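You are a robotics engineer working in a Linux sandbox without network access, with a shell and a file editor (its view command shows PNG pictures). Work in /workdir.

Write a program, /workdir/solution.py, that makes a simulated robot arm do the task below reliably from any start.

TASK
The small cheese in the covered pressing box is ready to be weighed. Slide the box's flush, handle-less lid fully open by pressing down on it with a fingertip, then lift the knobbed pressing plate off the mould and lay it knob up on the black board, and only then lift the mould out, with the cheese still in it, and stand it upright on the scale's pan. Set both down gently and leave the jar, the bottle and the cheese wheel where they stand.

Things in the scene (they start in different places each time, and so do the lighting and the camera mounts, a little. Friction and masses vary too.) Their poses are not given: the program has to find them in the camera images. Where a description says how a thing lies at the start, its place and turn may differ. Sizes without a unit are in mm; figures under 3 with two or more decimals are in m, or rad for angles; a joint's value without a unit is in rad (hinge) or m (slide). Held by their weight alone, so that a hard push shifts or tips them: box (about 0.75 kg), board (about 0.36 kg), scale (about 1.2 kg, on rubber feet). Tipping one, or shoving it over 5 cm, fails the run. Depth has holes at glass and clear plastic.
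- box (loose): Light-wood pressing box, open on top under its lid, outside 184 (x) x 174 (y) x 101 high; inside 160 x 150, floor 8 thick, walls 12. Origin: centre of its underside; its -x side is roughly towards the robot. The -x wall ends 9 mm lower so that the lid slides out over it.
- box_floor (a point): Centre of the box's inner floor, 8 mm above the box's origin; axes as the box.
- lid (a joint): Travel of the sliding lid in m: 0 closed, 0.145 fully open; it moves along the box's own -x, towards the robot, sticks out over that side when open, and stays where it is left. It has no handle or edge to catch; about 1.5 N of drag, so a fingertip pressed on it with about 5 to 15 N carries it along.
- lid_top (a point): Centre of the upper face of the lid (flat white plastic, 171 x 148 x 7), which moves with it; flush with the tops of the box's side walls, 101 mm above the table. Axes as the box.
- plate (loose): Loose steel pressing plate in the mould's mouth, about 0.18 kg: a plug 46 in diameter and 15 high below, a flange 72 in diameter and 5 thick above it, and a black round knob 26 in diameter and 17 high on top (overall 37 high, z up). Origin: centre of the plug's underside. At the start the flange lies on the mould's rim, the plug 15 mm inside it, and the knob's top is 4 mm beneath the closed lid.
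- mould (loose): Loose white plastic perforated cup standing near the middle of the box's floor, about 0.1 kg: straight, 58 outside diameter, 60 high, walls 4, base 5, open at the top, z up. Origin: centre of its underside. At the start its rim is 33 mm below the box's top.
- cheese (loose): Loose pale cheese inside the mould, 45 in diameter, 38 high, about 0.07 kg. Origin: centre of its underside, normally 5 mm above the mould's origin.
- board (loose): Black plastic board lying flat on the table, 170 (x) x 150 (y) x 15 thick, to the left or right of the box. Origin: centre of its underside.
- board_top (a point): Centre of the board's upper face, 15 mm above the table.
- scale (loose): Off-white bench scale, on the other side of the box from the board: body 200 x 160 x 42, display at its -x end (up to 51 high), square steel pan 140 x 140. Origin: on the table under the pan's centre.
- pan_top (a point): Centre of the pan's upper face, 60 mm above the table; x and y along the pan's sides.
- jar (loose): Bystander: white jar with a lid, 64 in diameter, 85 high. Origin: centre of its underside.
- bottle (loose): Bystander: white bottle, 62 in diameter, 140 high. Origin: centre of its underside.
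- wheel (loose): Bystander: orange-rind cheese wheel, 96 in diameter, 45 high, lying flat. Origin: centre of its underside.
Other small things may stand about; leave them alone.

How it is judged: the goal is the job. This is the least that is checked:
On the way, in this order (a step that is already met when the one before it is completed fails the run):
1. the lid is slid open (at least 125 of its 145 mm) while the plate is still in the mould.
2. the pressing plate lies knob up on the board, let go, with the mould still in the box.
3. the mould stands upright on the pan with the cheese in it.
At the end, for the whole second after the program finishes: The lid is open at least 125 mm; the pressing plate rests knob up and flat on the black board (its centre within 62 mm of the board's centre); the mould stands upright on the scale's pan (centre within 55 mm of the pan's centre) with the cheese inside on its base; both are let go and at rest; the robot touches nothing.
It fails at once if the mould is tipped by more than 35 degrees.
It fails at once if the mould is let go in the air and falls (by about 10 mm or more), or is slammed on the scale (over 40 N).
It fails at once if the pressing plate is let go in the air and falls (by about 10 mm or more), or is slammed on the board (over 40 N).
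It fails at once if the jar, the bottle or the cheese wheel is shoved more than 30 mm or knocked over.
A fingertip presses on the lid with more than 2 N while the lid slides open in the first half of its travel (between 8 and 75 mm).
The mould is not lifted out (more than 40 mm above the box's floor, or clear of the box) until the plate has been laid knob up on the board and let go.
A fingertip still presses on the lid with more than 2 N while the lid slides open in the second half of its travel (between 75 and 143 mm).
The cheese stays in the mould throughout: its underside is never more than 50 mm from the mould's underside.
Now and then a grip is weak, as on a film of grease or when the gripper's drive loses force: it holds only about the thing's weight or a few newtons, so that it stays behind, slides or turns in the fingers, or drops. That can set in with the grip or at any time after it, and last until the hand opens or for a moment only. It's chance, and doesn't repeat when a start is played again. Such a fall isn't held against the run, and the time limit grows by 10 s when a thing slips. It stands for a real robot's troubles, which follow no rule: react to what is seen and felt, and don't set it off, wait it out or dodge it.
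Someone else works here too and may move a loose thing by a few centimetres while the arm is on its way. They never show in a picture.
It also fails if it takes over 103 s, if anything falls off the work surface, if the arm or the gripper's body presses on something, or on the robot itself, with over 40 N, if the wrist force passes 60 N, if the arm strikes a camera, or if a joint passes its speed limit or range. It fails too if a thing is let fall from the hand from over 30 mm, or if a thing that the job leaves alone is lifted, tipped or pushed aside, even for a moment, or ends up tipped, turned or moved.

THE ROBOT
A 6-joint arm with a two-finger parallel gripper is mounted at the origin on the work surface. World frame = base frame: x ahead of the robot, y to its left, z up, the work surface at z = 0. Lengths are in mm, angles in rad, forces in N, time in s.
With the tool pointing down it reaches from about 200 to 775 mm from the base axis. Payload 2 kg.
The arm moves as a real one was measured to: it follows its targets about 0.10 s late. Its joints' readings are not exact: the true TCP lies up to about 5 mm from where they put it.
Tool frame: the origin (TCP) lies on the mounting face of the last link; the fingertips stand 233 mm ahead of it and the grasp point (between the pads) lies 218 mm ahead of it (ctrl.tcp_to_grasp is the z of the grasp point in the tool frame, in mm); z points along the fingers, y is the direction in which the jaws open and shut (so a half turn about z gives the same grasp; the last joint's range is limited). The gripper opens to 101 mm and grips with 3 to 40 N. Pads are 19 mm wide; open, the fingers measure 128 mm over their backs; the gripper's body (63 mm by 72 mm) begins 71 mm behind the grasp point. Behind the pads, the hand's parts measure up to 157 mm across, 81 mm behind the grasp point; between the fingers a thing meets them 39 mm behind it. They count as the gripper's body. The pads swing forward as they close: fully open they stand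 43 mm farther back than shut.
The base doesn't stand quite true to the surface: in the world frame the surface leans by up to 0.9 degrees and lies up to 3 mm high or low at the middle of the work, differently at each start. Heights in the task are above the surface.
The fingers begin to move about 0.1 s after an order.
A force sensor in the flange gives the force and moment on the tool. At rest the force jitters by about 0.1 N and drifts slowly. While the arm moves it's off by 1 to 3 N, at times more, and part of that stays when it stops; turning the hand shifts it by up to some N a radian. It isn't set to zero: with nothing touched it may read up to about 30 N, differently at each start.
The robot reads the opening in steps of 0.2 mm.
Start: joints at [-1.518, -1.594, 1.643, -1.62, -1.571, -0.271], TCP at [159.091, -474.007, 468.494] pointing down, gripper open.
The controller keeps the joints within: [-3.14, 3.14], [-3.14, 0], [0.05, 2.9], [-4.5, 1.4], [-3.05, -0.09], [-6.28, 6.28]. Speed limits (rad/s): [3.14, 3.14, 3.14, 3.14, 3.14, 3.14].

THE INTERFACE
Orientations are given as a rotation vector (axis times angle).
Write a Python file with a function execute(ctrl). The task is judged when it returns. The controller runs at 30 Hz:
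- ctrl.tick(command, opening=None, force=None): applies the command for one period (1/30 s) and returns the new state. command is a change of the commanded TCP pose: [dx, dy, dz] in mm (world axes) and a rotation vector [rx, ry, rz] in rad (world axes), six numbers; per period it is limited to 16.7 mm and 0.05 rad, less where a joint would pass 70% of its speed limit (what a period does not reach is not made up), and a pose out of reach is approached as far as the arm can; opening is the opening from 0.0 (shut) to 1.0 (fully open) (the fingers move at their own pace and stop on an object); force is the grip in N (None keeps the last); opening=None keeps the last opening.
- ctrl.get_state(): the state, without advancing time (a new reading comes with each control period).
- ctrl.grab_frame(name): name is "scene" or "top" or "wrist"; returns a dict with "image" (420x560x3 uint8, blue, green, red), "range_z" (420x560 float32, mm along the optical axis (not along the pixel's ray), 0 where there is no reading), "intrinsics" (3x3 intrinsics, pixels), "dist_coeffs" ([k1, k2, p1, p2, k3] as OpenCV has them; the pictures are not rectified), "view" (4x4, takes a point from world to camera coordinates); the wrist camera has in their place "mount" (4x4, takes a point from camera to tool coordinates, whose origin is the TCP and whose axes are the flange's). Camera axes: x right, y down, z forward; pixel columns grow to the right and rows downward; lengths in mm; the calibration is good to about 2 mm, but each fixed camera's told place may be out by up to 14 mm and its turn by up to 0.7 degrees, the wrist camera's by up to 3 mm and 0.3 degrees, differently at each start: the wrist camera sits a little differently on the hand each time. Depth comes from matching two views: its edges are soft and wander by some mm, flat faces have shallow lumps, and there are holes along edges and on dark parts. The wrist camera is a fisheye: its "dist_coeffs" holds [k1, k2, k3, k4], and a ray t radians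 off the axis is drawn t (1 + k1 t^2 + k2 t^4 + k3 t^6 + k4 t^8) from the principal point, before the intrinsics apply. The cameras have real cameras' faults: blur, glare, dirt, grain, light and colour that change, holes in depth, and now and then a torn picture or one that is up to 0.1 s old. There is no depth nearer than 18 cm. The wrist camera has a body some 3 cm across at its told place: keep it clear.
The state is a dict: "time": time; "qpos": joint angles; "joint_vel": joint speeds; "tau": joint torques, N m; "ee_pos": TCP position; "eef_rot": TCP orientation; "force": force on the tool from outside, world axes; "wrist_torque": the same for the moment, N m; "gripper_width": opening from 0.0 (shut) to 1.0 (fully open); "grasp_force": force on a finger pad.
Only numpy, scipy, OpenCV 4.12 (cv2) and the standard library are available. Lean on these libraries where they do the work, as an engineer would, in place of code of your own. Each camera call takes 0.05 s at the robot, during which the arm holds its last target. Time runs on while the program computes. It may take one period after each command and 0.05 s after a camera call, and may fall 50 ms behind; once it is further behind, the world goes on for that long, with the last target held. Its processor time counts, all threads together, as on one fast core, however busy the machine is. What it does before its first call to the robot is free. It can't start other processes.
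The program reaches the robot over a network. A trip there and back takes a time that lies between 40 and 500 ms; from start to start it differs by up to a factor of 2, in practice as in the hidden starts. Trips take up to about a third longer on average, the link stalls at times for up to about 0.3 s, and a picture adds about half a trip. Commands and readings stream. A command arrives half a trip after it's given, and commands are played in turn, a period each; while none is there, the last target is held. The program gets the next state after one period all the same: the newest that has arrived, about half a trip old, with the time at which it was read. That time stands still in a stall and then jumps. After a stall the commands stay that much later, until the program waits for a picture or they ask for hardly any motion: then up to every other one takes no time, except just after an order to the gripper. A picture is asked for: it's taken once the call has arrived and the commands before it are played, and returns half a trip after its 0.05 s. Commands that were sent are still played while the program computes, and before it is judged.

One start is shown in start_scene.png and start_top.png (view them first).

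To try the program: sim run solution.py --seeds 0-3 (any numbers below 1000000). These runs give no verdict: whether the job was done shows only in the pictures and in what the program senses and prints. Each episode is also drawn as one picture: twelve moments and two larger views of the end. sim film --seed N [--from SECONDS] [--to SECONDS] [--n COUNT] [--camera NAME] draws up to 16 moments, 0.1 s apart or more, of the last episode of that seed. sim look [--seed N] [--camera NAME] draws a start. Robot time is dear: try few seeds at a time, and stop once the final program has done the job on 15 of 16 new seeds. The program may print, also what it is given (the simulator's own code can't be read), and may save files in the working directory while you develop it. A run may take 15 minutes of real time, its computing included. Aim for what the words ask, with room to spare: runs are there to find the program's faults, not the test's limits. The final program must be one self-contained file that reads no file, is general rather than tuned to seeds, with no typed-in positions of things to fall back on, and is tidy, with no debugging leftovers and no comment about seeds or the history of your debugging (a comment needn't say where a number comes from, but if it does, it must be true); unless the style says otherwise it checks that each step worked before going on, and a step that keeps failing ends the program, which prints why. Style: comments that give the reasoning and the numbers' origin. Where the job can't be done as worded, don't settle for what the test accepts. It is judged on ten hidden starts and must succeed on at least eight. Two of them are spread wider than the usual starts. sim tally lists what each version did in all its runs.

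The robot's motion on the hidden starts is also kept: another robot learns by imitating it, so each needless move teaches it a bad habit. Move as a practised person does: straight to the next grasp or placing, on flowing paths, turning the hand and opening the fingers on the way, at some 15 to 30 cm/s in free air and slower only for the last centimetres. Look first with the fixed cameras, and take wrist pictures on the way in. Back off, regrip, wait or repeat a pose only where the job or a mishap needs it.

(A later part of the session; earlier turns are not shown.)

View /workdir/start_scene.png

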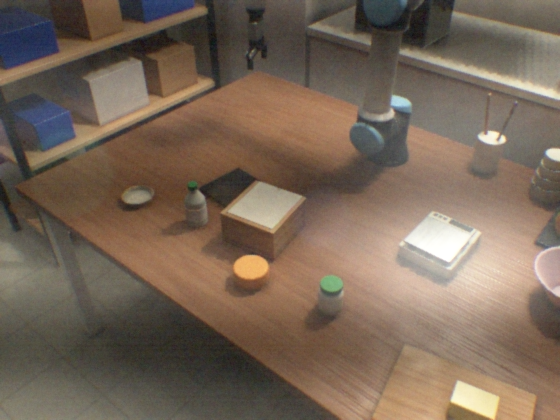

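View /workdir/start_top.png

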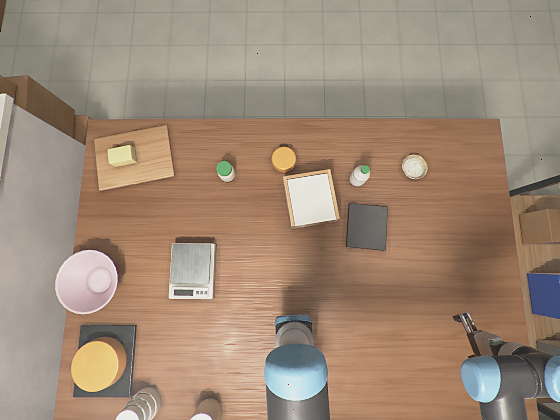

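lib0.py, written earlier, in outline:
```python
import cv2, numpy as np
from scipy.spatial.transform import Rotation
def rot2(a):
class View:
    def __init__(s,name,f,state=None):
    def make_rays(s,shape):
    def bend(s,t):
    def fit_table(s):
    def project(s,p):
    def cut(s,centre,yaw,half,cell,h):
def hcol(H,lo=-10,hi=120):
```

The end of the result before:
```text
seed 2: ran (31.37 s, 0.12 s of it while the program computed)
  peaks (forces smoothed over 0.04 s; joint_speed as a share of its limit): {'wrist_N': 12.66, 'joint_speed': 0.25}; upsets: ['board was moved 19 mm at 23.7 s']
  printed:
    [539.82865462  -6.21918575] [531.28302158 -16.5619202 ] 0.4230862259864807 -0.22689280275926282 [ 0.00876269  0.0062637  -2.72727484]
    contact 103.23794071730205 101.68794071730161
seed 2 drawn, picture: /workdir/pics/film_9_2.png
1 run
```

```bash
cd /workdir; cat > v3.py <<'E'
from lib0 import *
import pickle
log,fr=pickle.load(open('data/ex1.pkl','rb'))
np.set_printoptions(precision=2,suppress=True,linewidth=200)
for i in list(range(150,390,3)):
    c,s=log[i]; print(i,round(s['time'],3),c[:3],s['ee_pos']-[0,0,233]-c[:3],s['force'])
W=[f for f in fr if f[0]=='wrist']
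ims=[f[1]['image'] for f in W]
print(len(ims),[(f[2]['gripper_width'],f[2]['grasp_force']) for f in W])
cv2.imwrite('m.png',np.vstack([np.hstack(ims[i:i+3]) for i in (0,3,7,10)]))
ims=[]
for n,f,st,c,k in W:
    v=View(n,f,st); print(v.plane*[1000,1000,1],v.res); ims.append(hcol(v.H))
cv2.imwrite('m2.png',np.vstack([np.hstack(ims[i:i+3]) for i in (0,3,7,10)]))
E
python3 v3.py
```

View /workdir/m.png

View /workdir/m2.png

View /workdir/pics/film_9_2.png

```text
150 5.758 [587.8  -29.61 113.24] [-0.46  0.58  1.67] [ 0.02 -0.95 -6.7 ]
153 5.85 [587.8  -29.61 113.24] [-0.08  0.08  0.16] [-0.45 -0.98 -6.66]
156 5.95 [587.8  -29.61 113.24] [-0.   -0.   -0.03] [-0.58 -0.45 -6.59]
159 6.058 [587.8  -29.61 113.24] [ 0.   -0.   -0.01] [-0.44 -0.75 -6.43]
162 6.158 [587.8  -29.61 112.79] [0.   0.   0.44] [-0.51 -0.38 -6.53]
165 6.25 [587.8  -29.61 112.34] [ 0.   -0.    0.84] [-0.29 -0.71 -6.62]
168 6.358 [587.8  -29.61 111.89] [0.   0.   0.88] [-0.35 -0.79 -6.9 ]
171 6.45 [587.8  -29.61 111.44] [-0.    0.    0.92] [-0.35 -0.71 -6.51]
174 6.558 [587.8  -29.61 110.99] [-0.    0.    0.89] [-0.33 -0.83 -6.86]
177 6.658 [587.8  -29.61 110.54] [-0.    0.    0.88] [-0.56 -0.79 -6.73]
180 6.75 [587.8  -29.61 110.09] [-0.    0.    0.92] [-0.03 -0.53 -6.85]
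183 6.858 [587.8  -29.61 109.64] [-0.   -0.    0.88] [-0.06 -0.55 -6.61]
186 6.95 [587.8  -29.61 109.19] [ 0.   -0.    0.92] [-0.11 -0.52 -6.88]
189 7.05 [587.8  -29.61 108.74] [-0.    0.    0.91] [-0.29 -0.76 -6.62]
192 7.15 [587.8  -29.61 108.29] [-0.    0.    0.91] [-0.27 -0.45 -6.41]
195 7.258 [587.8  -29.61 107.84] [-0.    0.    0.88] [-0.62 -0.66 -6.56]
198 7.358 [587.8  -29.61 107.39] [-0.   -0.    0.88] [-0.62 -0.31 -6.62]
201 7.45 [587.8  -29.61 106.94] [-0.   -0.    0.92] [-0.44 -0.47 -6.78]
204 7.558 [587.8  -29.61 106.49] [-0.    0.    0.88] [-0.56 -0.62 -6.6 ]
207 7.65 [587.8  -29.61 106.04] [0.   0.   0.92] [-0.63 -0.76 -6.79]
210 7.75 [587.8  -29.61 105.59] [-0.    0.    0.92] [-0.47 -0.63 -7.17]
213 7.858 [587.8  -29.61 105.14] [-0.   -0.    0.88] [-0.63 -0.72 -6.78]
216 7.95 [587.8  -29.61 104.69] [-0.    0.    0.92] [-0.47 -0.75 -6.79]
219 8.058 [587.8  -29.61 104.24] [0.   0.   0.88] [-0.21 -0.64 -6.54]
222 8.158 [587.8  -29.61 103.79] [-0.    0.    0.88] [-0.23 -0.54 -6.6 ]
225 8.258 [587.8  -29.61 103.34] [-0.   -0.    0.88] [-0.36 -0.56 -6.91]
228 8.358 [587.8  -29.61 102.89] [ 0.   -0.    0.88] [-0.51 -0.62 -6.86]
231 8.458 [587.8  -29.61 102.44] [-0.   -0.    0.88] [ 0.23 -0.65 -6.9 ]
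234 8.55 [587.8  -29.61 101.99] [-0.01  0.02  1.09] [-1.51 -0.39 -2.19]
237 8.642 [587.8  -29.61 101.69] [0.02 0.02 1.3 ] [-1.47 -0.86  0.93]
240 8.758 [587.8  -29.61 101.69] [0.06 0.01 1.16] [-1.58 -0.4   4.68]
243 8.858 [587.8  -29.61 101.69] [0.07 0.01 1.14] [-1.49 -0.5   5.79]
246 8.95 [587.8  -29.61 101.69] [0.07 0.01 1.15] [-1.39 -0.46  5.61]
249 9.058 [587.8  -29.61 101.69] [0.06 0.02 1.14] [-1.47 -0.51  5.73]
252 9.158 [586.54 -29.32 101.67] [ 1.32 -0.28  1.16] [-1.27 -0.57  5.5 ]
255 9.258 [582.77 -28.45 101.73] [ 5.09 -1.15  1.1 ] [-1.26 -0.34  5.68]
258 9.358 [578.99 -27.58 101.77] [ 7.24 -1.67  1.02] [ 2.13 -0.46  3.95]
261 9.458 [575.22 -26.71 101.79] [ 7.54 -1.7   1.01] [ 2.07 -0.35  3.27]
264 9.55 [571.44 -25.83 101.79] [ 7.88 -1.76  1.02] [ 1.88 -0.02  2.17]
267 9.617 [567.67 -24.96 101.78] [ 9.14 -2.03  1.02] [1.73 0.19 2.08]
270 9.758 [563.9  -24.09 101.77] [ 7.77 -1.66  1.  ] [1.15 0.52 1.84]
273 9.85 [560.12 -23.22 101.76] [10.11 -2.2   1.08] [2.3  0.75 2.39]
276 9.95 [556.35 -22.35 101.75] [10.94 -2.38  1.01] [2.12 1.06 2.13]
279 10.058 [552.58 -21.48 101.75] [10.73 -2.3   0.99] [2.32 1.41 2.75]
282 10.158 [548.8  -20.61 101.75] [10.74 -2.28  0.99] [2.24 1.93 2.18]
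285 10.258 [545.03 -19.74 101.74] [10.74 -2.25  0.98] [2.28 1.6  2.28]
288 10.358 [541.26 -18.86 101.73] [10.74 -2.23  0.98] [2.64 2.07 2.26]
291 10.458 [537.48 -17.99 101.73] [10.75 -2.2   0.97] [2.47 2.82 2.34]
294 10.558 [533.71 -17.12 101.72] [10.75 -2.18  0.98] [2.7  3.11 2.26]
297 10.642 [529.94 -16.25 101.71] [11.38 -2.3   0.97] [3.16 3.63 1.92]
300 10.758 [526.16 -15.38 101.71] [10.76 -2.12  0.95] [2.95 4.03 2.05]
303 10.858 [522.39 -14.51 101.7 ] [10.76 -2.1   0.95] [2.59 4.21 2.75]
306 10.958 [518.62 -13.64 101.71] [10.76 -2.08  0.93] [3.4  4.29 2.55]
309 11.058 [514.84 -12.77 101.71] [10.76 -2.11  0.92] [2.81 3.94 2.4 ]
312 11.158 [511.07 -11.9  101.71] [10.76 -2.13  0.91] [2.94 4.28 2.42]
315 11.25 [507.3  -11.02 101.71] [11.07 -2.2   0.89] [2.27 4.02 2.16]
318 11.358 [503.52 -10.15 101.71] [10.76 -2.13  0.89] [2.48 3.5  1.81]
321 11.458 [499.75  -9.28 101.7 ] [10.76 -2.14  0.89] [2.64 3.99 2.22]
324 11.55 [495.98  -8.41 101.69] [11.07 -2.22  0.89] [2.76 3.85 2.2 ]
327 11.658 [492.2   -7.54 101.67] [10.76 -2.15  0.89] [2.86 3.85 2.02]
330 11.758 [488.43  -6.67 101.67] [10.76 -2.15  0.88] [3.35 4.23 2.41]
333 11.858 [484.65  -5.8  101.67] [10.76 -2.16  0.86] [2.88 3.73 2.07]
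336 11.942 [480.88  -4.93 101.66] [11.39 -2.3   0.86] [3.06 3.5  2.49]
339 12.05 [477.11  -4.05 101.66] [11.08 -2.24  0.85] [3.09 3.58 2.04]
342 12.15 [473.33  -3.18 101.64] [11.08 -2.24  0.85] [2.99 4.26 1.95]
345 12.258 [469.56  -2.31 101.63] [10.77 -2.18  0.85] [2.92 3.26 1.83]
348 12.342 [465.79  -1.44 101.63] [11.39 -2.33  0.85] [3.1  3.39 2.18]
351 12.45 [462.01  -0.57 101.62] [11.08 -2.26  0.84] [2.86 3.61 2.17]
354 12.558 [458.24   0.3  101.61] [10.77 -2.19  0.83] [2.69 3.47 2.17]
357 12.658 [454.47   1.17 101.6 ] [10.76 -2.2   0.83] [2.92 3.1  2.55]
360 12.758 [450.69   2.04 101.6 ] [10.77 -2.21  0.82] [2.72 3.27 2.44]
363 12.858 [449.44   2.33 101.6 ] [ 8.25 -1.64  0.8 ] [2.62 3.72 2.4 ]
366 12.958 [449.44   2.33 101.6 ] [ 4.48 -0.77  0.79] [3.22 3.26 2.22]
369 13.05 [449.44   2.33 101.6 ] [ 1.34 -0.04  0.82] [3.39 3.57 0.83]
372 13.158 [449.44   2.33 102.  ] [0.39 0.01 0.46] [ 4.47 -0.21 -0.04]
375 13.25 [449.44   2.33 107.28] [ 0.32 -0.01 -4.82] [ 4.55 -0.09  0.37]
378 13.35 [449.44   2.33 116.72] [  0.03   0.   -13.54] [-0.15 -0.88 -8.42]
381 13.45 [449.44   2.33 127.84] [ -0.02   0.   -19.12] [-0.74 -0.66 -7.6 ]
384 13.558 [449.44   2.33 138.11] [  0.02  -0.01 -19.  ] [-0.1  -0.46 -7.46]
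387 13.658 [449.44   2.33 145.06] [  0.05  -0.01 -15.05] [ 0.12 -0.73 -6.97]
13 [(-0.0, 0.0), (-0.0, 0.0), (-0.0, 0.0), (0.9847916666666667, 0.0), (0.8004464285714287, 0.0), (0.5999305555555555, 0.0), (0.4495436507936508, 0.0), (0.26034722222222223, 0.0), (0.49967261904761906, 0.0), (0.49967261904761906, 0.0), (0.26034722222222223, 0.0), (0.26034722222222223, 0.0), (0.5805257936507936, 0.0)]
[ 8.99  6.04 -2.62] 1.2417368908047801
[ 8.76  6.26 -2.73] 1.1042246161767892
[ 9.03  6.31 -2.5 ] 1.1460144298968862
[ 8.    6.05 -1.81] 1.1505945105610993
[ 8.94  5.99 -2.47] 1.1161649774323557
[ 9.2   5.75 -2.54] 1.143404572314958
[ 8.84  6.22 -2.32] 1.185591952666508
[ 8.53  5.9  -2.2 ] 1.1953299593504014
[ 8.21  6.   -2.21] 1.0841617110432453
[ 9.26  6.43 -2.96] 1.0546658252354661
[ 7.67  3.93 -3.24] 1.0854312082968403
[ 8.08  3.7  -3.71] 0.9409894502251578
[ 8.87  9.76 -1.98] 1.1973823902054899
```

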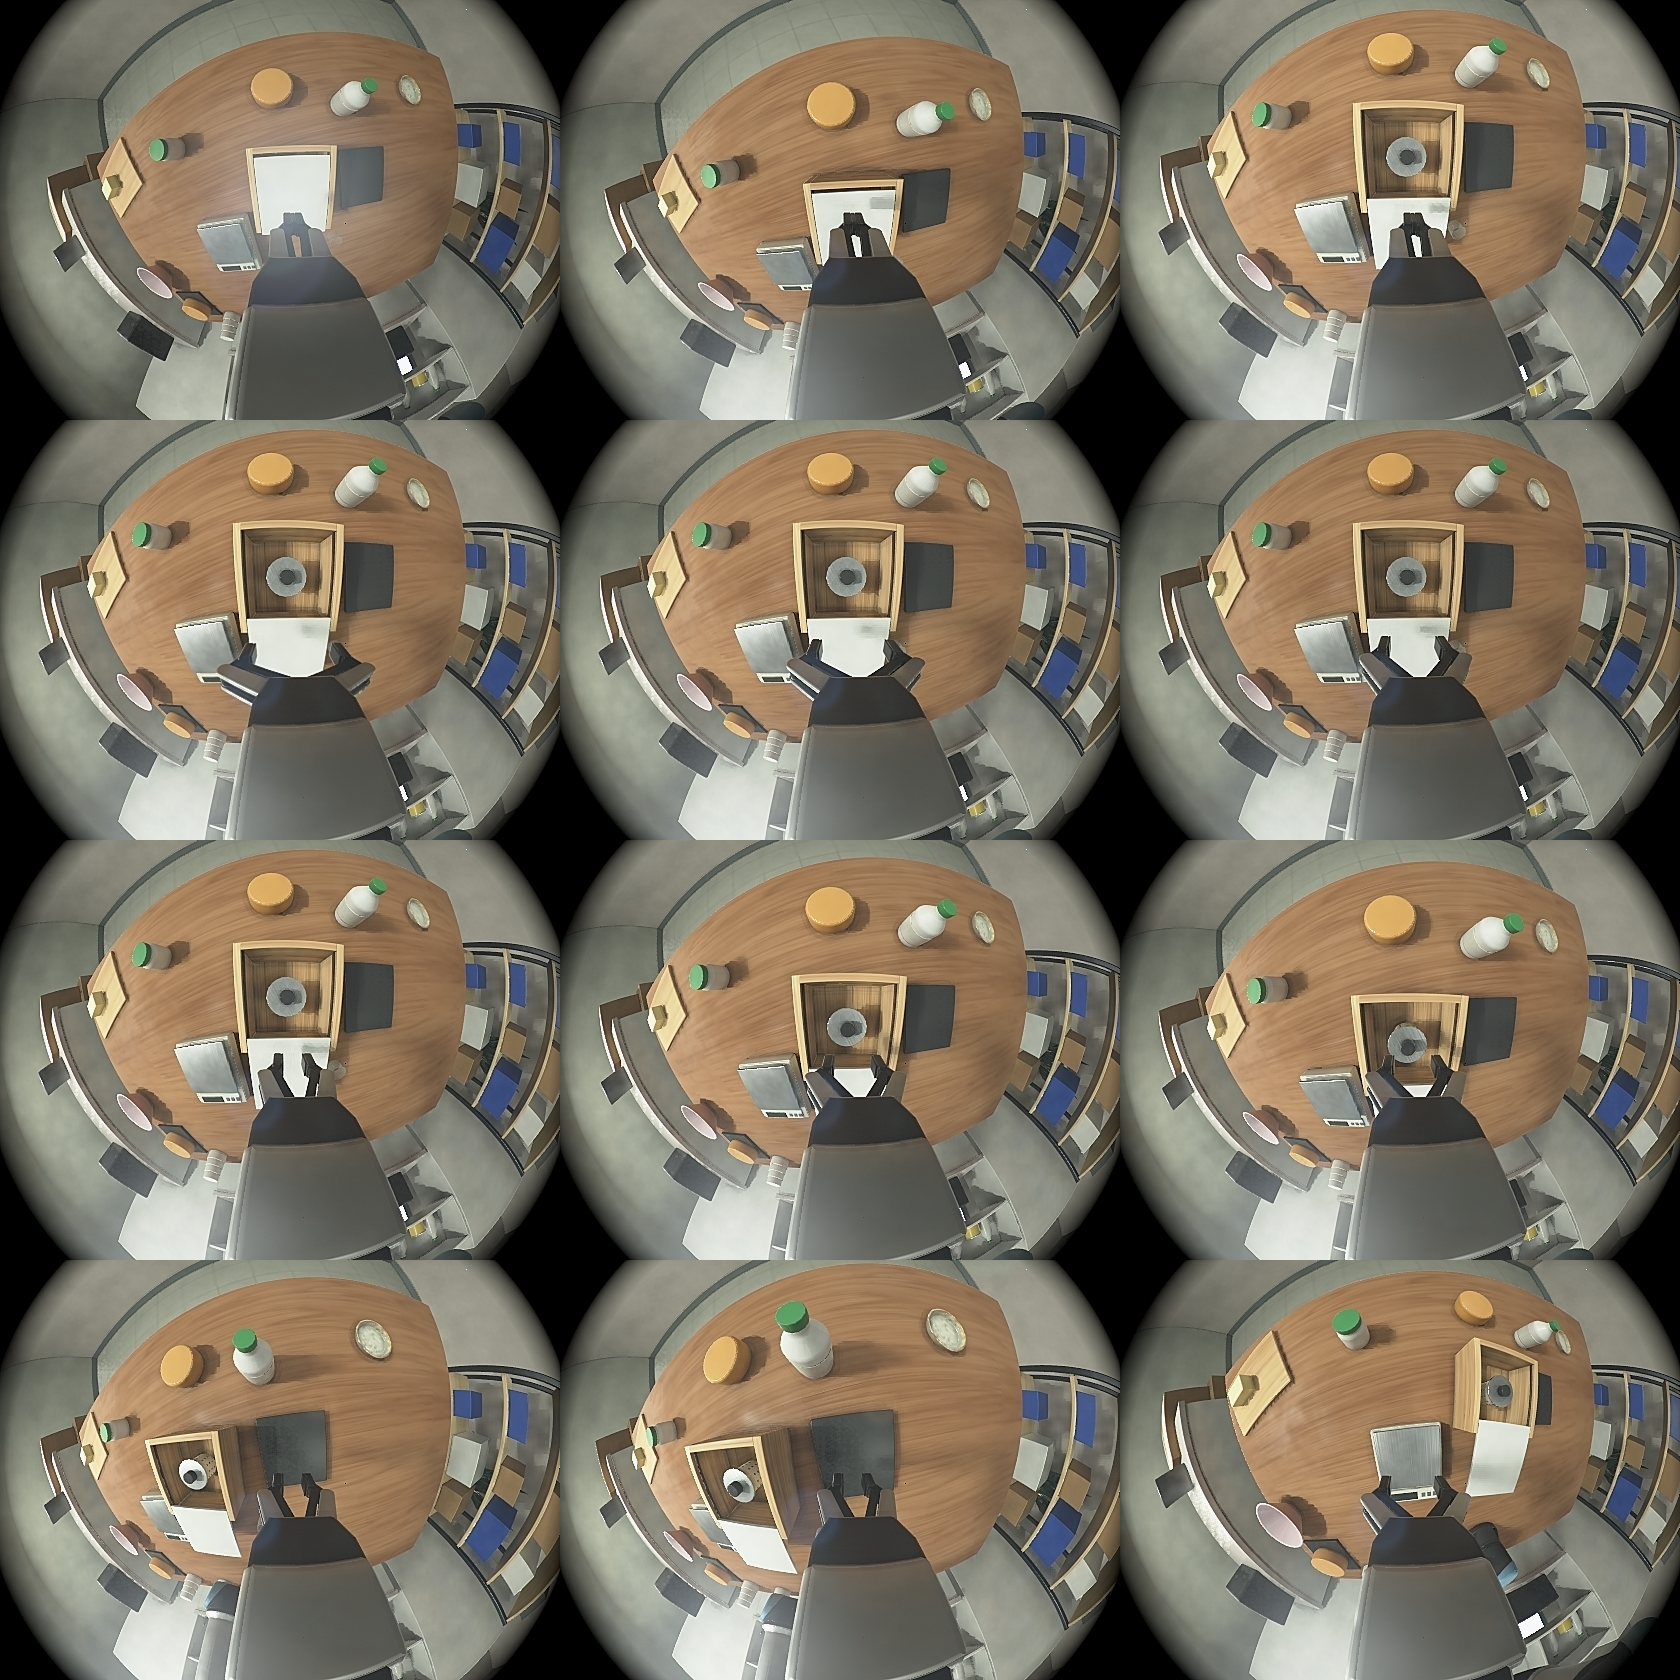

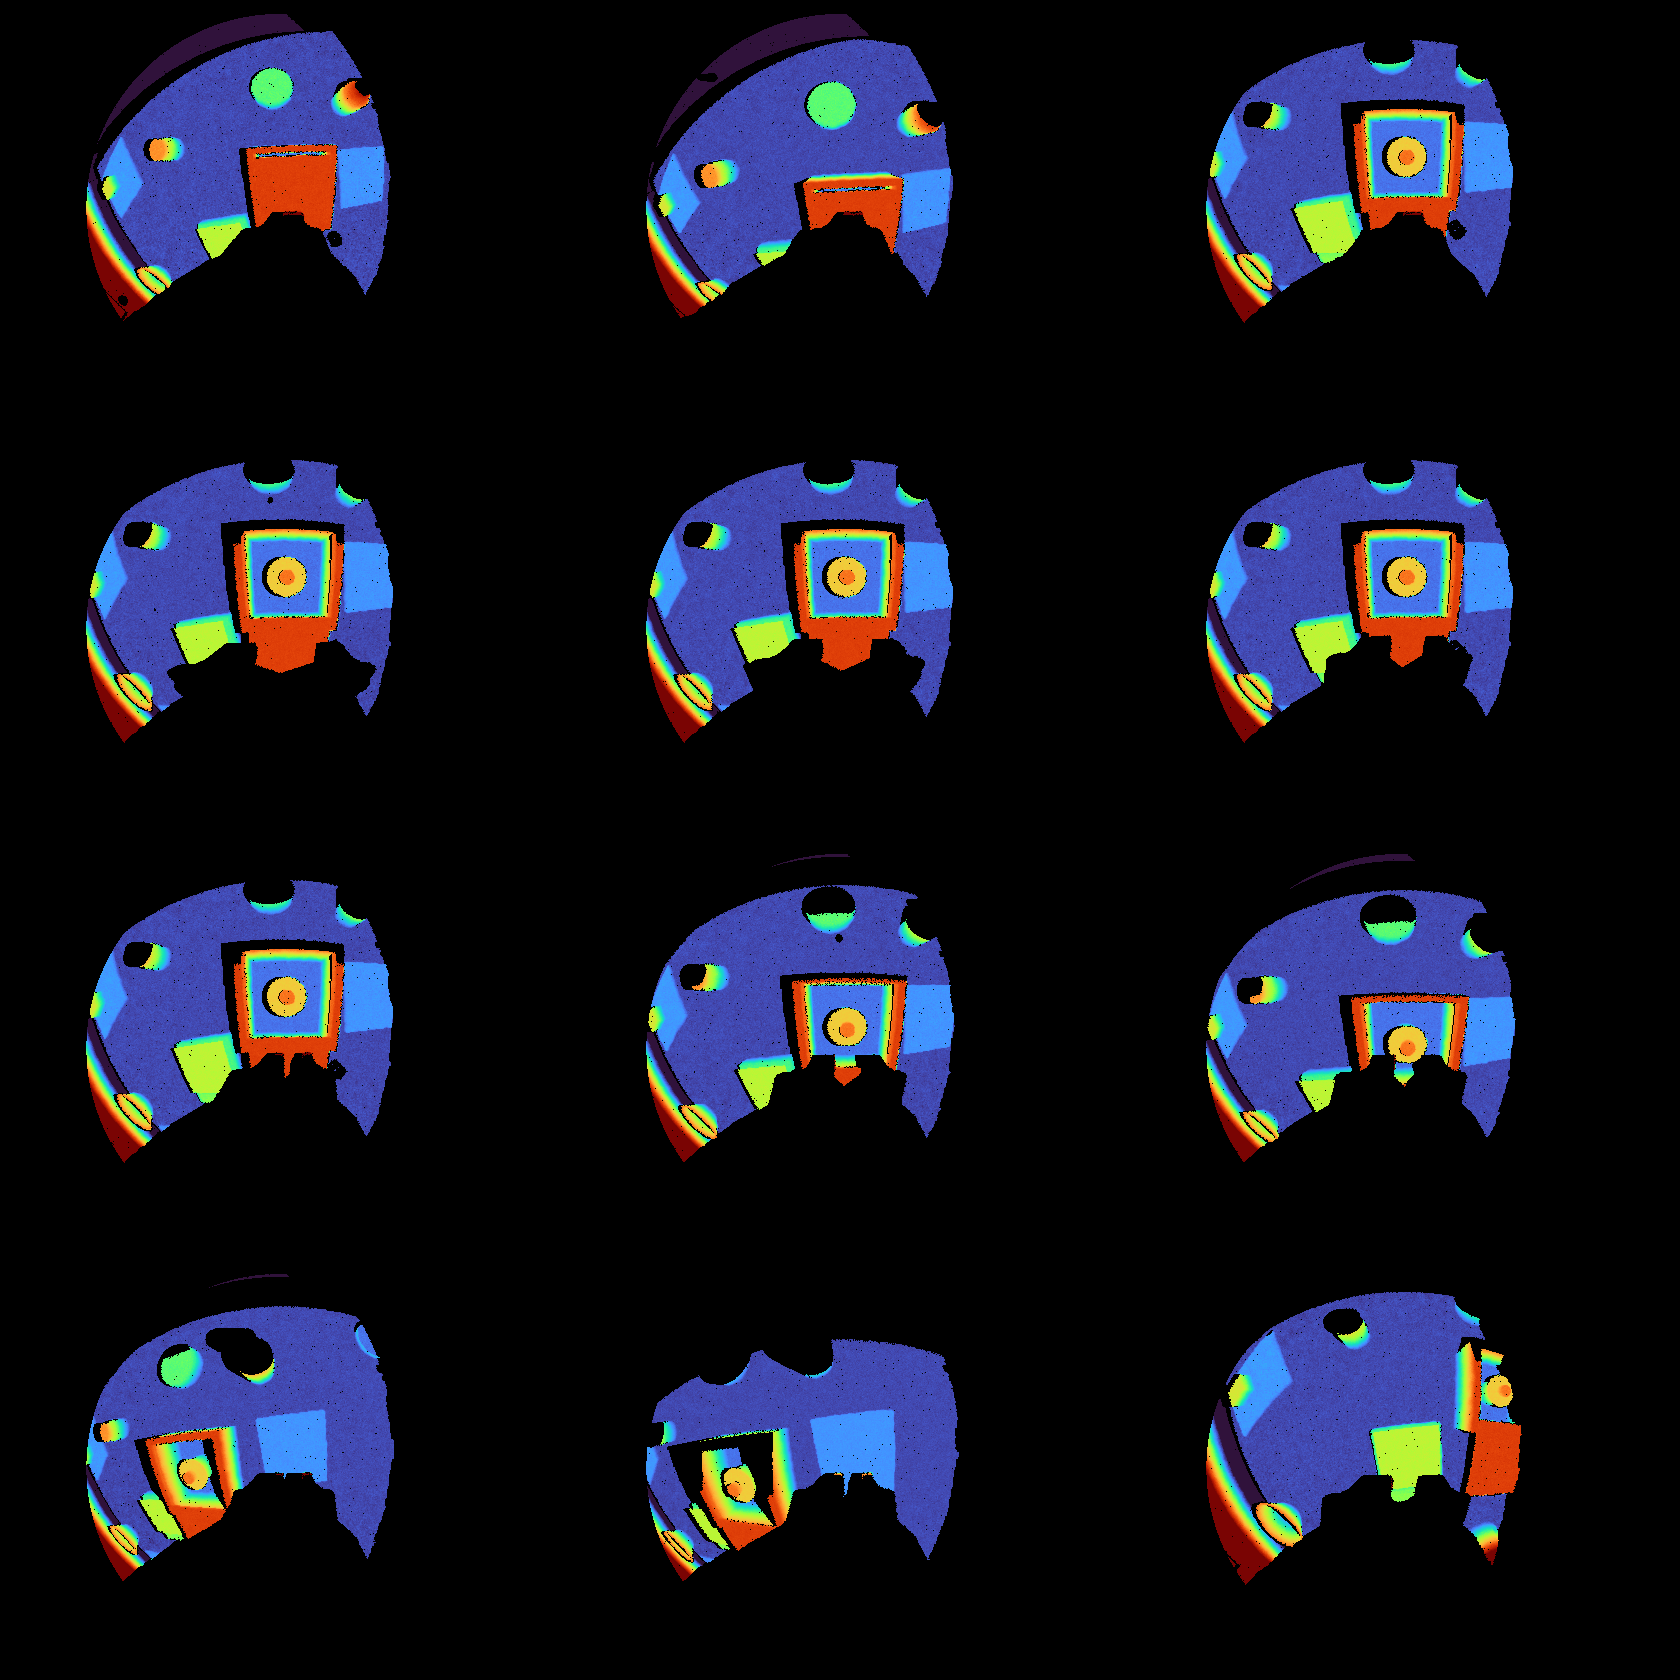

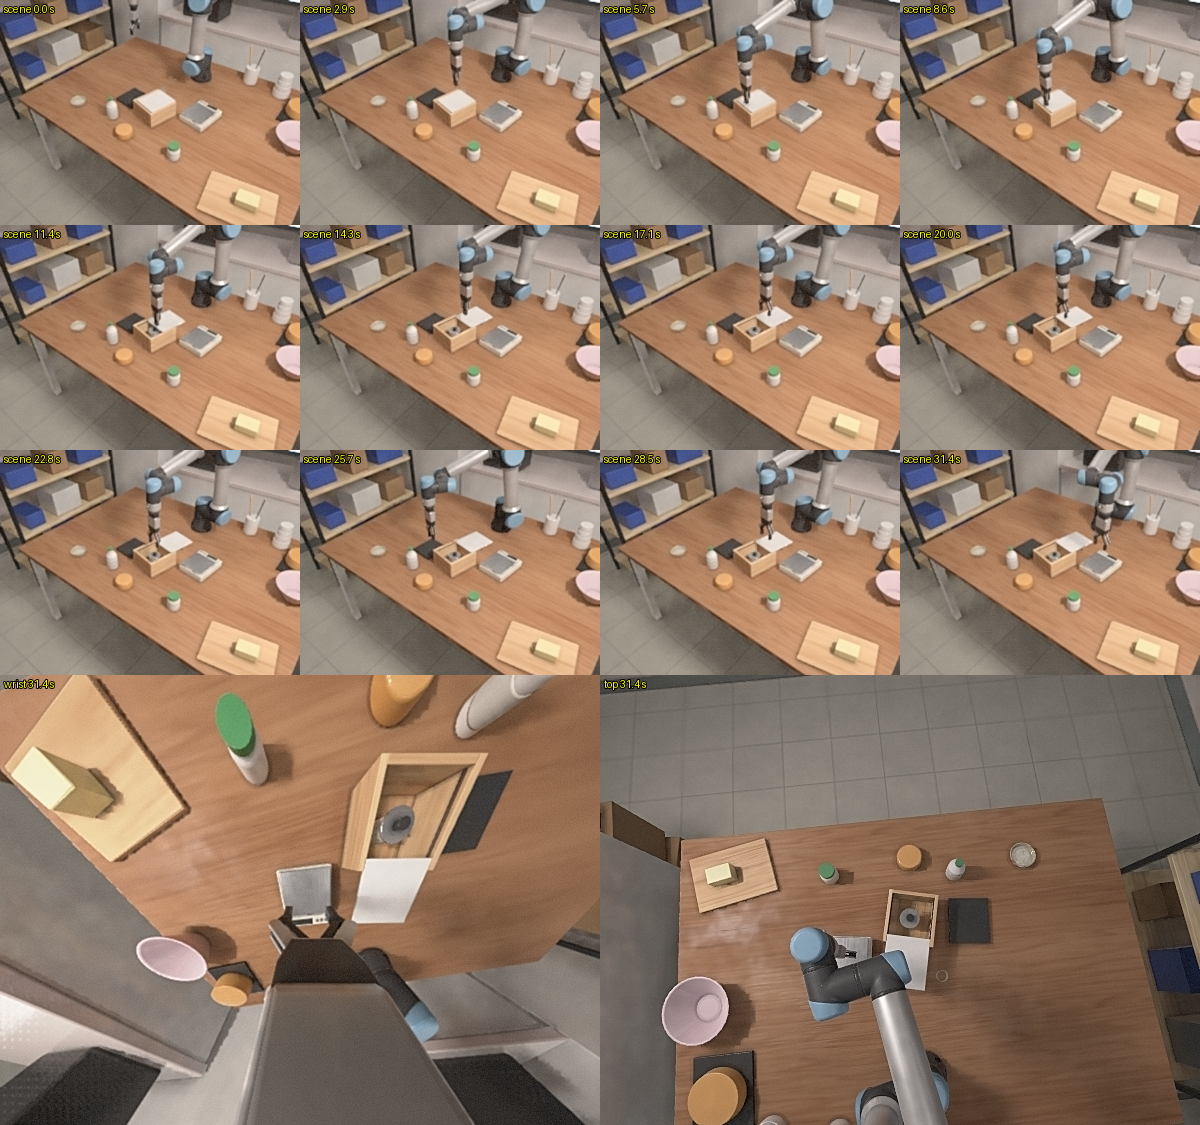

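```bash
cd /workdir; cat > v4.py <<'E'
from lib0 import *
import pickle
log,fr=pickle.load(open('data/ex1.pkl','rb'))
print([ (round(s['time'],2),round(s['gripper_width']*101,1)) for c,s in log[396:425:2]])
W=[f for f in fr if f[0]=='wrist']
ims=[]
for n,f,st,c,k in W[2:8]:
    v=View(n,f,st); w=st['gripper_width']*101
    s0=np.sin(np.radians(3.3)); back=55*(np.sqrt(1-s0**2)-np.sqrt(1-(s0+w/110)**2))
    R=Rotation.from_rotvec(st['eef_rot']).as_matrix()
    im=cv2.resize(f['image'][190:290,200:390],None,fx=4.5,fy=4.5,interpolation=cv2.INTER_CUBIC)
    for sg in (-1,1):
      for dz,dy in ((0,0),(29,0),(53,28)):
        p=st['ee_pos']+R@[9.5,sg*(w/2+dy),233-back-dz]; u,vv=v.project(p)
        cv2.circle(im,(int((u-200+.5)*4.5),int((vv-190+.5)*4.5)),3,(0,0,255),-1)
    ims.append(im)
cv2.imwrite('m.png',np.vstack([np.hstack(ims[i:i+2]) for i in (0,2,4)]))
ims=[];b=np.array([531.3,-16.6])
for i in (0,1,2,8):
    n,f,st,c,k=W[i]; v=View(n,f,st)
    r=find_rect(v,(184,174),101,90,115,b,130,1,np.radians(np.arange(-18,-10,.25))); print(r[0],r[1],np.degrees(r[2]))
    xy,H,im=v.cut(b,np.radians(-14),110,.5,101); ims.append(np.vstack([im,hcol(H)]))
cv2.imwrite('m2.png',np.hstack(ims))
E
python3 v4.py
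```

View /workdir/m.png

View /workdir/m2.png

```text
[(13.96, -0.0), (14.22, -0.0), (14.29, -0.0), (14.36, -0.0), (14.43, 5.1), (14.48, 12.4), (14.55, 20.9), (14.62, 29.4), (14.68, 37.9), (14.76, 47.5), (14.82, 54.9), (14.89, 64.3), (14.96, 72.8), (15.03, 81.2), (15.29, 100.9)]
0.6964014768600464 [529.80116198 -14.20135776] -13.0
0.4219033122062683 [531.3 -16.6] -12.5
0.15124766528606415 [404.98989679  14.16943008] -13.25
0.06273210793733597 [403.84133307   9.05712813] -10.5
```

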